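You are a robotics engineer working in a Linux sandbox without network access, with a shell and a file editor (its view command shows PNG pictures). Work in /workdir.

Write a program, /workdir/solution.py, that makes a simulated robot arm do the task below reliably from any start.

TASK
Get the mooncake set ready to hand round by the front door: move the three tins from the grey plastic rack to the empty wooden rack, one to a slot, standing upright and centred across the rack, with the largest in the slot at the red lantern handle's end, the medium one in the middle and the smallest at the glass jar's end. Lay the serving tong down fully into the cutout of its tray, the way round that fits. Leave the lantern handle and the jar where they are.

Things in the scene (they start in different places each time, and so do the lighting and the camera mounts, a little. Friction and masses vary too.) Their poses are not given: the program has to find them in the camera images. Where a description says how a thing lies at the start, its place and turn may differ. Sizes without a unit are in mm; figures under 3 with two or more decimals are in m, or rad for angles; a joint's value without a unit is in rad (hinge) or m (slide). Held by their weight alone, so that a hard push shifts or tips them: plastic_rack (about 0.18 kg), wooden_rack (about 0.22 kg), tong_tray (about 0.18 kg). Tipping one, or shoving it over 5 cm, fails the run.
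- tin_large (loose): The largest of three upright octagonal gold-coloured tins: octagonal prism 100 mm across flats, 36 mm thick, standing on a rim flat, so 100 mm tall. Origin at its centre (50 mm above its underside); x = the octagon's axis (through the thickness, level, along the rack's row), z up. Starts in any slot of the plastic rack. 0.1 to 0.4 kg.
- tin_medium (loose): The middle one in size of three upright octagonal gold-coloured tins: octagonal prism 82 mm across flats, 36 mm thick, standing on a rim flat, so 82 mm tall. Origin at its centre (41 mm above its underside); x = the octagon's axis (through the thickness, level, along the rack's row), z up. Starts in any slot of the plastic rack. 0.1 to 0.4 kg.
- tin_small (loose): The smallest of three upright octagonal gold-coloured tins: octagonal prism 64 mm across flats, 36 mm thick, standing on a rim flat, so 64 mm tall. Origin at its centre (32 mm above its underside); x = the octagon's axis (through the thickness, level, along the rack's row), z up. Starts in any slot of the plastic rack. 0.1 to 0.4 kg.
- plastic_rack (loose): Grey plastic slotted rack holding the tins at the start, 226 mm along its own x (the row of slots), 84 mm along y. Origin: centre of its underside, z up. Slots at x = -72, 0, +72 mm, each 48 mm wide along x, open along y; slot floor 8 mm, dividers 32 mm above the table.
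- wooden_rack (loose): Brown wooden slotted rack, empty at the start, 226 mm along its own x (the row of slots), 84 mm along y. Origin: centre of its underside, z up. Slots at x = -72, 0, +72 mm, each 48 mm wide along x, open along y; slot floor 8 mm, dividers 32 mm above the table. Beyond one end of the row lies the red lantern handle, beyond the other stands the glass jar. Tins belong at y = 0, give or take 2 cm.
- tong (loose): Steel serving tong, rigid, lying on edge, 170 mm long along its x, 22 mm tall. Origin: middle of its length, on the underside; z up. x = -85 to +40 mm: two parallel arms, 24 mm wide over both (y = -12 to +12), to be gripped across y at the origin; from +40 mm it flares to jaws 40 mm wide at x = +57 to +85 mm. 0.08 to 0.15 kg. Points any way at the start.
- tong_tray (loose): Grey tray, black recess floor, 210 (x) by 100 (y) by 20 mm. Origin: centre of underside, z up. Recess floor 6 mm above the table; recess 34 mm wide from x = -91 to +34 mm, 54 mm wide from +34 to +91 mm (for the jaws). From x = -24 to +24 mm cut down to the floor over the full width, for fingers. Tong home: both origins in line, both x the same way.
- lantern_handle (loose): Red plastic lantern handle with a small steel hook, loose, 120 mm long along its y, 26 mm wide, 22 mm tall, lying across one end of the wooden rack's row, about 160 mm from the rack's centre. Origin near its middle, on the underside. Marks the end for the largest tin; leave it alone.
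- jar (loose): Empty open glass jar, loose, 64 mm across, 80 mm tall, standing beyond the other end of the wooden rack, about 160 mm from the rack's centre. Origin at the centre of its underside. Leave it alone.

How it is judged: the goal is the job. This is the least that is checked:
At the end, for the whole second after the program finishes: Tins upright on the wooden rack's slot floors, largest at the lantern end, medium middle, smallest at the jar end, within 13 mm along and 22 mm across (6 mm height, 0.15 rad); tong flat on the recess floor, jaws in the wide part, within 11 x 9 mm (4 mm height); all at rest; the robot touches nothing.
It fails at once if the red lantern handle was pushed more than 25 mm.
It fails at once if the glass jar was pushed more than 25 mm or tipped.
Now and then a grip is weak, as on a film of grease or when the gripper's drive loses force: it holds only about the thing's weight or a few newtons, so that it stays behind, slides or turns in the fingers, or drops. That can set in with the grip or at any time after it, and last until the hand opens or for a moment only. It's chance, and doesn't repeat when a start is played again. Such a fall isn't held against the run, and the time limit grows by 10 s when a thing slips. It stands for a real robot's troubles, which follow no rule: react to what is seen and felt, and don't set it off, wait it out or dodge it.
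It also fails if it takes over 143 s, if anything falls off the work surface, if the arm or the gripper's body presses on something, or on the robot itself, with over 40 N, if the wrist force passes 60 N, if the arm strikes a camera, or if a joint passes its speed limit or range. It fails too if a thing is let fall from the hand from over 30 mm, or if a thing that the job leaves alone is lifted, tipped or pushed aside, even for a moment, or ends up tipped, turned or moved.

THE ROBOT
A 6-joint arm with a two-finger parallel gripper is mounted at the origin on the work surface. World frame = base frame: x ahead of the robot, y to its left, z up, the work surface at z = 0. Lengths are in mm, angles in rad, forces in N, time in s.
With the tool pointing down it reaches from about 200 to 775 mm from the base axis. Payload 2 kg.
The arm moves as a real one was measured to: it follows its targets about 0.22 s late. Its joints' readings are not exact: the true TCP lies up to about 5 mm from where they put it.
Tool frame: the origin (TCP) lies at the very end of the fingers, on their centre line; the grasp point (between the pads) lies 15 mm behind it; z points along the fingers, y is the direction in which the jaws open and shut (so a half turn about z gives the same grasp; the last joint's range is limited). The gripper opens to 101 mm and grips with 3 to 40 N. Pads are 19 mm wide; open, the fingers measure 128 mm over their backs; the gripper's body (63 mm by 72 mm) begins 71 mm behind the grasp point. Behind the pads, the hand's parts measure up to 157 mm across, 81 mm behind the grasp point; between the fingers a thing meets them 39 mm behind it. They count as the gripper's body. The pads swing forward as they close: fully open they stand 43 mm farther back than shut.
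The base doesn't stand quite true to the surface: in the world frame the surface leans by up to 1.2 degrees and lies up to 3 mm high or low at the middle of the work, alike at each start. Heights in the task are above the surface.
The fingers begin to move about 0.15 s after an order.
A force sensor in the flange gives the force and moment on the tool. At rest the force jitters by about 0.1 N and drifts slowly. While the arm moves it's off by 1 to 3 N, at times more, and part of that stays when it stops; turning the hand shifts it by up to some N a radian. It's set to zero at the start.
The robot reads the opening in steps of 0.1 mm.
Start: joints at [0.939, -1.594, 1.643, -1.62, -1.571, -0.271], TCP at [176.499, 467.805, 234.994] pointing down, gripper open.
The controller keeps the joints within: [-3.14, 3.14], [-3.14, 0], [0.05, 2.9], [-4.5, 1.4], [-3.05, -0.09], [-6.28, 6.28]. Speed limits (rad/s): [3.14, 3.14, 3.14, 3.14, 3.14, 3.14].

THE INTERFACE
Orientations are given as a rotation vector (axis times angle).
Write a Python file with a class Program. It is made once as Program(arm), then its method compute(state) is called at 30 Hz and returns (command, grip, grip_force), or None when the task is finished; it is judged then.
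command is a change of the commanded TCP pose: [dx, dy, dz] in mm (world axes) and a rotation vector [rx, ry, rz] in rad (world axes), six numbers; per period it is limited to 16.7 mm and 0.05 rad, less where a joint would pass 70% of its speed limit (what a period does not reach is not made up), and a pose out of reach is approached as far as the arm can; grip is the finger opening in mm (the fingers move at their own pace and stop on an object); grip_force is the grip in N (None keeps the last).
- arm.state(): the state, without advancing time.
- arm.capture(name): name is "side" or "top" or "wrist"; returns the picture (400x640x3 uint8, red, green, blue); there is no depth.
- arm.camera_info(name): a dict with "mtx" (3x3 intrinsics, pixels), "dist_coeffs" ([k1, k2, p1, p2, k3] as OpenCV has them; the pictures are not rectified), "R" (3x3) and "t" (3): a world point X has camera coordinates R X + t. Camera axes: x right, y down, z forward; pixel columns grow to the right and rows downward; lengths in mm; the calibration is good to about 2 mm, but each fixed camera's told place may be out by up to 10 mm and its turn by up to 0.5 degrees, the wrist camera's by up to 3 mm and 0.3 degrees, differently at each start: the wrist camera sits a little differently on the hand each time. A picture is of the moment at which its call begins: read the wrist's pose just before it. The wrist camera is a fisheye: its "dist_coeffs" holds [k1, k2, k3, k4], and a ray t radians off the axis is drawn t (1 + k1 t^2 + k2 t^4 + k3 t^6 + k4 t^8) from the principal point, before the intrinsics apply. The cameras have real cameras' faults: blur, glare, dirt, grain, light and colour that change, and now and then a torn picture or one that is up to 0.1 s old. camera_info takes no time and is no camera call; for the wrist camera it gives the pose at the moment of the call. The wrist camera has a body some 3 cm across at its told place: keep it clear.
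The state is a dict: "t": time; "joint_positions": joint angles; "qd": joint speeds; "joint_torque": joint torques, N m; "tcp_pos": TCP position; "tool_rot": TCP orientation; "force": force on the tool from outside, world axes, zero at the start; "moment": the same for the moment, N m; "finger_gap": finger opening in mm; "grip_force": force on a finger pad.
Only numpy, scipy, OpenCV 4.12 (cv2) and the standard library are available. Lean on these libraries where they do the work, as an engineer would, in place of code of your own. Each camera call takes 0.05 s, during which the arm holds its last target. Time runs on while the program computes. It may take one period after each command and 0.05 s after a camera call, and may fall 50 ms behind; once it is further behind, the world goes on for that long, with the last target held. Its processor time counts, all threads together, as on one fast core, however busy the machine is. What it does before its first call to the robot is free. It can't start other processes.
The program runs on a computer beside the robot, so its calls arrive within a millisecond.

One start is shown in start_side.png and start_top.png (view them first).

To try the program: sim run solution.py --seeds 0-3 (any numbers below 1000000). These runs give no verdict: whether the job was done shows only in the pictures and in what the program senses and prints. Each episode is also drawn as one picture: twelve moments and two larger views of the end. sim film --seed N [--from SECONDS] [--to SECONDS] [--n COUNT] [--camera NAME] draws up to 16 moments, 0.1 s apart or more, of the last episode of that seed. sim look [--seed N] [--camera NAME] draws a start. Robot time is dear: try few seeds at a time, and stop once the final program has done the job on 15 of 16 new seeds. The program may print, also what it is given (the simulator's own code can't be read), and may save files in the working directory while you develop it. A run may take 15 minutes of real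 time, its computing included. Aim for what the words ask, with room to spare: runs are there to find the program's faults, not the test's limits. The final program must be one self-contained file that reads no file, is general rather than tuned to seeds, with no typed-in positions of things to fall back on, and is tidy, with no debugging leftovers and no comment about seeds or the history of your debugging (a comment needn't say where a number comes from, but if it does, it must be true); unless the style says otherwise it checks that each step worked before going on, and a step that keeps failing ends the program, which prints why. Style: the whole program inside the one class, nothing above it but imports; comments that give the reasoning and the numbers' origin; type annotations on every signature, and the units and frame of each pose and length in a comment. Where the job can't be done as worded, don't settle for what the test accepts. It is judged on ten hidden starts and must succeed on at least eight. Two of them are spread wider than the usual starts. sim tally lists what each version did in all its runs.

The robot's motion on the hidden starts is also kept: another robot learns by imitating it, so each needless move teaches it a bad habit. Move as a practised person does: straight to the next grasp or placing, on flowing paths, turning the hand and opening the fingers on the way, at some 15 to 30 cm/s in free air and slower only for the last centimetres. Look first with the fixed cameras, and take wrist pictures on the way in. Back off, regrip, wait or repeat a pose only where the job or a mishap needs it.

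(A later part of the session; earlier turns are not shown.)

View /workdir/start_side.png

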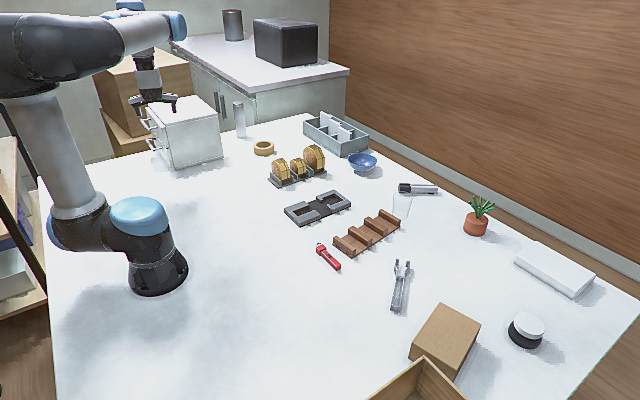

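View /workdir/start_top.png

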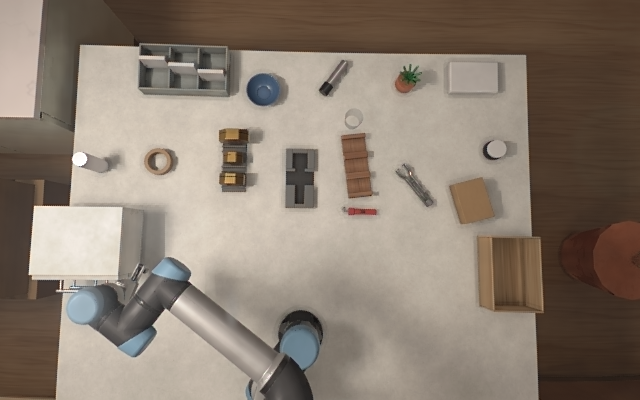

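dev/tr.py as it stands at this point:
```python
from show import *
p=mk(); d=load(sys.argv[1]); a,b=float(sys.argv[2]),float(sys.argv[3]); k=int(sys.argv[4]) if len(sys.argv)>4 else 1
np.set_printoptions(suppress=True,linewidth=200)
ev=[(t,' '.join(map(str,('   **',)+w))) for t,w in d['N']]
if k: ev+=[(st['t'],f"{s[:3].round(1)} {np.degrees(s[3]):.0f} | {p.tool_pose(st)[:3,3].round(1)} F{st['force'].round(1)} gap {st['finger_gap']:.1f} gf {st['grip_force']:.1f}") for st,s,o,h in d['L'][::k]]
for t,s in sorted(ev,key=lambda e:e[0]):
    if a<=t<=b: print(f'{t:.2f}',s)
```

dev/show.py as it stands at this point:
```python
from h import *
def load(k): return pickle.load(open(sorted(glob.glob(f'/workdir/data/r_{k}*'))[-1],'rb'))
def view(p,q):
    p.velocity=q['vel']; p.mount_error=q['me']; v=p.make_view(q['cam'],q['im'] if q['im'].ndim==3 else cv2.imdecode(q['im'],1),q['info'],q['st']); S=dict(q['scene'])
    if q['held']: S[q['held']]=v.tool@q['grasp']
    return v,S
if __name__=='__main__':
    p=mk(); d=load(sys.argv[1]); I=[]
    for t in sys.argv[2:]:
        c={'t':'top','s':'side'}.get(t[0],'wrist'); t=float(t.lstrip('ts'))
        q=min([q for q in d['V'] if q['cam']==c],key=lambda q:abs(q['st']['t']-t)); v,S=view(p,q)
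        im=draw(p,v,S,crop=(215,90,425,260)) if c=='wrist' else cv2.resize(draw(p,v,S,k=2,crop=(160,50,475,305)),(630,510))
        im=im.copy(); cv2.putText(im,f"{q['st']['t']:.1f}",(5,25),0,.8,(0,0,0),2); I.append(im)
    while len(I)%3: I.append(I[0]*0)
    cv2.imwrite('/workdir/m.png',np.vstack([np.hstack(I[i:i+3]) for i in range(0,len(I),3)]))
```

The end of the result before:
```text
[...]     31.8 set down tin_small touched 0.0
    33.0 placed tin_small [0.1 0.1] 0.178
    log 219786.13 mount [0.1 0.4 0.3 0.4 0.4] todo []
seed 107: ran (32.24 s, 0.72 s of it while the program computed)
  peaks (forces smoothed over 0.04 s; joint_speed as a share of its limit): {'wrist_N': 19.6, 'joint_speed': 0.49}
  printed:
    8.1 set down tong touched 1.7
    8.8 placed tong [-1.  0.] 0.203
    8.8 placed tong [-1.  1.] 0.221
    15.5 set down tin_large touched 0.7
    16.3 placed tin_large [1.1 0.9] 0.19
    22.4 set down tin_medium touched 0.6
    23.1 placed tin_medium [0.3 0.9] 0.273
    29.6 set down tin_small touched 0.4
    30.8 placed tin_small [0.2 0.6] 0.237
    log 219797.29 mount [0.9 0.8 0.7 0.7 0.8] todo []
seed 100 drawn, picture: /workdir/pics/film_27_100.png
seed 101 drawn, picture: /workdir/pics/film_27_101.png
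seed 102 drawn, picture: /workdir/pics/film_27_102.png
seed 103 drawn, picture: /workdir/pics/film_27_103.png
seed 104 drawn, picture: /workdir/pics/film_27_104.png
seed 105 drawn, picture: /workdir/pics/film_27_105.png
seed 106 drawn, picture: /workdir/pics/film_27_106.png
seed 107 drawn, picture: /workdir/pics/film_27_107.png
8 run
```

```bash
cd /workdir; python3 dev/tr.py 219748 31.7 32.3; python3 dev/tr.py 219748 34.6 35.6 2;  python3 dev/tr.py 219748 38.5 39.5 2; echo; python3 dev/tr.py 219785.68 28.6 29.8; echo;  python3 dev/tr.py 219786 16.7 17.3; python3 dev/show.py 219748 30.5 33.5 40.3; cp m.png a.png; python3 dev/show.py 219797 7.2 8.75 8.9;  python3 -c "
import cv2,numpy as np; cv2.imwrite('m.png',np.vstack([cv2.imread(f+'.png') for f in 'am']))"
cat > dev/pl.py <<'E'
from show import *
p=mk(); d=load(sys.argv[1]); L=d['L']; t=np.array([l[0]['t'] for l in L]); P=np.array([p.tool_pose(l[0])[:3,3] for l in L]); v=np.linalg.norm(np.diff(P,axis=0),axis=1)/np.diff(t)
im=np.full((900,1900,3),255,'u1'); k=1880/t[-1]
for y in range(0,301,50): cv2.line(im,(0,400-y),(1900,400-y),(220,220,220))
for a,c in((v,(0,0,255)),(P[1:,2],(255,0,0)),(np.degrees([l[1][3] for l in L][1:])*.5+100,(0,150,0))): cv2.polylines(im,[np.c_[t[1:]*k,400-a].astype('i4')],False,c,1,cv2.LINE_AA)
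cv2.polylines(im,[np.c_[950-P[:,1]*1.8,880-P[:,2]*1.8].astype('i4')],False,(0,0,0),1,cv2.LINE_AA)
cv2.imwrite('b.png',im)
E
python3 dev/pl.py 219735
```

View /workdir/m.png

View /workdir/b.png

```text
31.72 [545.5  -6.2  94.9] 8 | [517.1  42.6  84.5] F[-1.3 -0.7 -0.6] gap 23.2 gf 18.6
31.75 [550.8 -14.1  96.1] 6 | [520.5  36.7  85.9] F[ 0.5 -0.8 -0.4] gap 23.2 gf 18.6
31.78 [556.2 -21.9  97.1] 5 | [524.2  30.5  87.3] F[-0.8 -1.8 -0.2] gap 23.2 gf 18.6
31.82 [561.7 -29.8  97.7] 3 | [528.2  23.9  88.8] F[-1.6 -2.2 -1. ] gap 23.2 gf 18.6
31.85 [566.8 -37.2  97.8] 3 | [532.4  17.   90.2] F[-1.7 -1.7 -2.2] gap 23.2 gf 18.5
31.88    ** slip felt
31.88    ** replan
31.88 [566.9 -37.3  98.7] 3 | [537.    9.9  91.6] F[-2.3 -1.8 -1.7] gap 23.6 gf 10.6
31.92 [567.1 -37.6 100.4] 3 | [541.7   2.6  93. ] F[-2.6 -1.  -1.6] gap 23.6 gf 9.0
31.95 [567.7 -38.5 102.9] 3 | [546.5  -4.8  94.1] F[-1.3 -0.4 -0.9] gap 21.9 gf 44.5
31.98 [568.9 -40.2 105.7] 3 | [550.9 -11.5  95.1] F[-0.2 -2.3 -0.9] gap 21.9 gf 44.5
32.02 [570.8 -42.8 108.8] 2 | [554.6 -17.4  96.1] F[-0.6 -2.4 -1.4] gap 21.9 gf 44.5
32.05 [573.2 -46.3 112. ] 2 | [557.6 -22.2  97.1] F[-1.2 -2.7 -2. ] gap 21.9 gf 44.5
32.08    ** rec tray [586.7 -47.   -0. ] 5.1 7.6 True
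32.08 [576.4 -49.1 115.3] 2 | [560.1 -26.2  98.5] F[-1.8 -2.9 -1.3] gap 21.9 gf 44.5
32.17 [579.3 -50.7 117.8] 3 | [565.5 -34.5 103.1] F[-2.6 -2.3 -1.1] gap 21.9 gf 44.5
32.20 [581.9 -51.7 119.5] 3 | [567.3 -37.2 105. ] F[-2.2 -2.  -1.7] gap 21.9 gf 44.5
32.23 [584.  -52.4 120.1] 4 | [569.  -39.6 106.9] F[-3.  -1.9 -1.6] gap 21.9 gf 44.5
32.27 [585.4 -52.6 119.5] 4 | [570.9 -41.8 108.9] F[-2.8 -1.7 -2. ] gap 21.9 gf 44.5
32.30    ** rec tray [586.5 -48.7  -0. ] 4.9 4.5 True
32.30 [586.2 -52.  117.8] 4 | [572.9 -43.9 110.9] F[-2.8 -1.5 -1.7] gap 21.9 gf 44.5
34.63 [588.  -50.4  31.6] 5 | [588.  -50.4  36.8] F[-2.  -1.6 -0.7] gap 21.9 gf 44.5
34.70 [588.  -50.4  30.2] 5 | [588.  -50.4  35.4] F[-2.  -1.8 -0.9] gap 21.9 gf 44.5
34.77 [588.  -50.4  28.7] 5 | [588.  -50.4  33.9] F[-1.7 -2.1 -1.1] gap 21.9 gf 44.5
34.83 [588.  -50.4  27.2] 5 | [588.  -50.4  32.5] F[-1.9 -2.4 -1. ] gap 21.9 gf 44.5
34.90 [588.  -50.4  25.8] 5 | [588.  -50.4  31. ] F[-1.9 -1.9 -0.9] gap 21.9 gf 44.5
34.97 [588.  -50.4  24.3] 5 | [588.  -50.4  29.5] F[-1.6 -2.  -1.1] gap 21.9 gf 44.5
35.03 [588.  -50.4  22.8] 5 | [588.  -50.4  28. ] F[-2.2 -1.6 -1.4] gap 21.9 gf 44.5
35.10 [588.  -50.4  21.4] 5 | [588.  -50.4  26.6] F[-2.  -2.  -1.6] gap 21.9 gf 44.5
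35.17 [588.  -50.4  19.9] 5 | [588.  -50.4  25.2] F[-1.5 -2.5  1.2] gap 21.9 gf 44.7
35.23 [588.  -50.4  18.4] 5 | [588.2 -50.4  23.9] F[-0.6 -1.9  3.7] gap 21.9 gf 44.9
35.30    ** set down tong touched 12.3
35.30 [588.  -50.4  23.9] 5 | [588.4 -50.5  22.7] F[-0.4 -1.7  6.4] gap 21.9 gf 45.2
35.37 [588.  -50.4  28.4] 5 | [588.5 -50.5  21.4] F[ 0.1 -2.3  5.8] gap 21.9 gf 45.3
35.43 [588.  -50.4  36.3] 5 | [588.2 -50.5  21.7] F[-1.5 -2.4  3.7] gap 21.9 gf 45.1
35.50 [588.  -50.4  44.9] 5 | [587.9 -50.5  23.9] F[-2.1 -2.2 -1.3] gap 21.9 gf 44.7
35.57 [588.  -50.4  53.6] 5 | [587.8 -50.4  28.1] F[-2.2 -1.5 -2.3] gap 21.9 gf 44.5
38.55 [588.4 -50.4  27.9] 5 | [588.3 -50.4  33.1] F[-1.5 -2.4 -1. ] gap 21.9 gf 44.5
38.62 [588.4 -50.4  26.4] 5 | [588.3 -50.4  31.6] F[-2.  -2.2 -1.5] gap 21.9 gf 44.5
38.68 [588.4 -50.4  24.9] 5 | [588.3 -50.4  30.2] F[-2.  -1.8 -1. ] gap 21.9 gf 44.5
38.75 [588.4 -50.4  23.5] 5 | [588.3 -50.4  28.7] F[-1.6 -1.6 -0.7] gap 21.9 gf 44.5
38.82 [588.4 -50.4  22. ] 5 | [588.3 -50.4  27.2] F[-2.1 -1.1 -0.7] gap 21.9 gf 44.5
38.88 [588.4 -50.4  20.5] 5 | [588.3 -50.4  25.8] F[-2.1 -1.6 -1.2] gap 21.9 gf 44.5
38.95 [588.4 -50.4  19.1] 5 | [588.3 -50.4  24.3] F[-1.7 -1.6 -0.4] gap 21.9 gf 44.5
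39.02 [588.4 -50.4  17.6] 5 | [588.5 -50.4  23. ] F[-0.8 -1.5  1.7] gap 21.9 gf 44.8
39.08 [588.4 -50.4  16.1] 5 | [588.7 -50.5  21.7] F[-0.1 -2.   4.8] gap 21.9 gf 45.1
39.12    ** set down tong touched 10.7
39.15 [588.4 -50.4  21.5] 5 | [588.8 -50.5  20.5] F[-0.1 -1.9  6.4] gap 21.9 gf 45.3
39.22 [588.4 -50.4  21.5] 5 | [588.8 -50.5  19.6] F[-0.1 -1.4  5.4] gap 21.9 gf 45.3
39.28 [588.4 -50.4  21.5] 5 | [588.6 -50.5  20.1] F[-1.3 -1.5  1.5] gap 23.5 gf 12.5
39.35 [588.4 -50.4  22.7] 5 | [588.4 -50.4  20.4] F[-1.4 -1.2 -0.5] gap 31.1 gf 0.0
39.42 [588.4 -50.4  26.2] 5 | [588.4 -50.4  20.9] F[-1.7 -1.5  0. ] gap 35.8 gf 0.0
39.48 [588.4 -50.4  31.8] 5 | [588.3 -50.4  21.6] F[-2.  -1.6 -0.4] gap 35.9 gf 0.0

28.62 [620.2 127.   42.7] -93 | [620.1 127.   46.1] F[-3.9 -0.3 -0.4] gap 35.5 gf 20.5
28.66 [620.2 127.   42.3] -93 | [620.1 127.   45.5] F[-4.   0.1 -0.7] gap 35.5 gf 20.5
28.69 [620.2 127.   41.9] -93 | [620.1 127.   45. ] F[-4.   0.2 -0.6] gap 35.5 gf 20.5
28.73 [620.2 127.   41.5] -93 | [620.1 127.   44.5] F[-3.   0.1 -0.6] gap 35.5 gf 20.5
28.76 [620.2 127.   41.1] -93 | [620.1 127.   44. ] F[-3.3 -0.3 -1. ] gap 35.5 gf 20.5
28.79 [620.2 127.   40.7] -93 | [620.1 127.   43.6] F[-3.7 -0.1 -1.2] gap 35.5 gf 20.5
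28.82 [620.2 127.   40.3] -93 | [620.1 127.   43.1] F[-3.5 -0.3 -0.5] gap 35.5 gf 20.5
28.86 [620.2 127.   39.9] -93 | [620.1 127.   42.7] F[-3.5  0.  -0.5] gap 35.5 gf 20.5
28.89 [620.2 127.   39.5] -93 | [620.1 127.   42.3] F[-4.4 -0.2  2.2] gap 35.5 gf 20.4
28.93    ** slip felt
28.93 [620.2 127.   39.1] -93 | [620.2 127.   42. ] F[-4.  -0.   1.4] gap 35.8 gf 9.5
28.96 [620.2 127.   38.7] -93 | [620.2 127.   41.6] F[-4.2 -0.3  1. ] gap 35.8 gf 7.7
28.99 [620.2 127.   38.3] -93 | [620.2 127.   41.2] F[-4.1 -0.1  1. ] gap 35.9 gf 7.2
29.02 [620.2 127.   37.9] -93 | [620.2 127.   40.8] F[-4.2  0.   0.8] gap 35.9 gf 7.1
29.06 [620.2 127.   37.5] -93 | [620.2 127.   40.4] F[-4.1  0.5  1.3] gap 35.9 gf 7.0
29.09 [620.2 127.   37.1] -93 | [620.2 127.   40. ] F[-3.9  0.1  1. ] gap 35.9 gf 7.0
29.12 [620.2 127.   36.7] -93 | [620.2 127.   39.6] F[-3.7  0.5  1.2] gap 35.9 gf 7.0
29.16 [620.2 127.   36.3] -93 | [620.2 127.   39.2] F[-3.5  0.2  1. ] gap 35.9 gf 7.0
29.19 [620.2 127.   35.9] -93 | [620.2 127.   38.8] F[-4.   0.2  0.9] gap 35.9 gf 7.0
29.23 [620.2 127.   35.5] -93 | [620.2 127.   38.4] F[-4.4  0.4  0.9] gap 35.9 gf 7.0
29.26 [620.2 127.   35.1] -93 | [620.2 127.   38. ] F[-4.   0.5  0.9] gap 35.9 gf 7.0
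29.29 [620.2 127.   34.7] -93 | [620.2 127.   37.6] F[-3.5  0.5  0.9] gap 35.9 gf 7.0
29.32    ** set down tin_small touched -4.9
29.32 [620.2 127.   37.6] -93 | [620.4 127.   37.6] F[-5.7  0.7  9.7] gap 35.2 gf 39.0
29.36 [620.2 127.   37.6] -93 | [620.6 127.1  37.5] F[-9.1  0.3 17.8] gap 35.2 gf 40.1
29.39 [620.2 127.   37.6] -93 | [620.7 127.1  37.4] F[-7.3  0.1 15.9] gap 35.2 gf 39.9
29.43 [620.2 127.   37.6] -93 | [620.7 127.   37.5] F[-7.   0.1 14.3] gap 35.2 gf 39.7
29.46 [620.2 127.   37.6] -93 | [620.7 127.   37.5] F[-5.3  0.3  9.8] gap 35.2 gf 39.1
29.49 [620.2 127.   37.6] -93 | [620.6 127.   37.5] F[-3.4  0.9  0.3] gap 36.6 gf 0.0
29.52 [620.2 127.   37.6] -93 | [620.3 127.   37.2] F[-3.9  0.2  0. ] gap 40.4 gf 0.0
29.56 [620.2 127.   37.9] -93 | [620.2 127.   37.2] F[-3.7  0.3  0. ] gap 44.5 gf 0.0
29.59 [620.2 127.   38.8] -93 | [620.2 127.   37.2] F[-3.7  0.1  0.2] gap 48.5 gf 0.0
29.62 [620.2 127.   40.3] -93 | [620.2 127.   37.3] F[-3.5  0.3  0.2] gap 49.1 gf 0.0
29.66 [620.2 127.   42.3] -93 | [620.2 127.   37.4] F[-3.4  0.1 -0.1] gap 49.3 gf 0.0
29.69 [620.2 127.   44.9] -93 | [620.2 127.   37.6] F[-3.5  0.3 -0.1] gap 49.3 gf 0.0
29.73 [620.2 127.   47.9] -93 | [620.1 127.   37.9] F[-3.3  0.4 -0.4] gap 49.3 gf 0.0
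29.76 [620.2 127.   51.4] -93 | [620.1 127.   38.5] F[-3.4 -0.2 -0.8] gap 49.3 gf 0.0
29.79 [620.2 127.   55.1] -93 | [620.1 127.   39.5] F[-3.9 -0.5 -0.8] gap 49.3 gf 0.0

16.70 [488.6 210.5  70.6] 82 | [488.4 210.5  81.4] F[-1.8  0.5 -2.3] gap 35.5 gf 22.9
16.73 [488.6 210.5  70. ] 82 | [488.4 210.5  79.4] F[-1.1 -0.3 -1.5] gap 35.5 gf 22.9
16.77 [488.6 210.5  69.5] 82 | [488.4 210.5  77.6] F[-1.5 -0.2 -2. ] gap 35.5 gf 22.9
16.80 [488.6 210.5  69.5] 82 | [488.4 210.5  76.1] F[-1.2 -0.8 -2. ] gap 35.5 gf 22.9
16.83    ** arrived wooden_rack 6 0.1 [-3.05 -6.95  0.   -0.    0.  ]
16.83 [488.6 210.5  69.1] 82 | [488.4 210.5  74.7] F[-1.1 -0.5 -1.8] gap 35.5 gf 22.9
16.87 [488.6 210.5  68.7] 82 | [488.5 210.5  73.6] F[-1.  -0.2 -1. ] gap 35.5 gf 22.9
16.90 [488.6 210.5  68.3] 82 | [488.4 210.5  72.6] F[-0.9  0.5 -1.2] gap 35.5 gf 22.9
16.93 [488.6 210.5  67.9] 82 | [488.4 210.5  71.8] F[-0.6 -0.1 -1.3] gap 35.5 gf 22.9
16.97 [488.6 210.5  67.5] 82 | [488.4 210.5  71. ] F[-0.9 -0.2 -1.2] gap 35.5 gf 22.9
17.00 [488.6 210.5  67.1] 82 | [488.4 210.5  70.4] F[-1.1 -0.3 -1.2] gap 35.5 gf 22.9
17.03 [488.6 210.5  66.7] 82 | [488.4 210.5  69.8] F[-1.   0.2 -1.5] gap 35.5 gf 22.9
17.07    ** set down tin_large touched 2.9
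17.07 [488.6 210.5  69.7] 82 | [488.5 210.5  69.4] F[-2.5 -1.4  9.1] gap 35.6 gf 24.1
17.10 [488.6 210.5  69.7] 82 | [488.8 210.5  69.3] F[-3.5 -1.6 13.7] gap 35.6 gf 24.7
17.13 [488.6 210.5  69.7] 82 | [489.  210.6  69.3] F[-4.1 -1.7 17.1] gap 35.6 gf 25.0
17.17 [488.6 210.5  69.7] 82 | [489.1 210.6  69.3] F[-3.6 -1.  13.6] gap 35.6 gf 24.8
17.20 [488.6 210.5  69.7] 82 | [489.  210.6  69.4] F[-2.  -0.4  9.3] gap 35.6 gf 24.2
17.23 [488.6 210.5  69.7] 82 | [488.9 210.6  69.4] F[-0.9  0.2  0.9] gap 36.7 gf 0.0
17.27 [488.6 210.5  70.6] 82 | [488.7 210.6  69.2] F[-0.9  0.   0.5] gap 40.6 gf 0.0
17.30 [488.6 210.5  72.3] 82 | [488.6 210.5  69.2] F[-1.1 -0.   0.5] gap 44.8 gf 0.0
```

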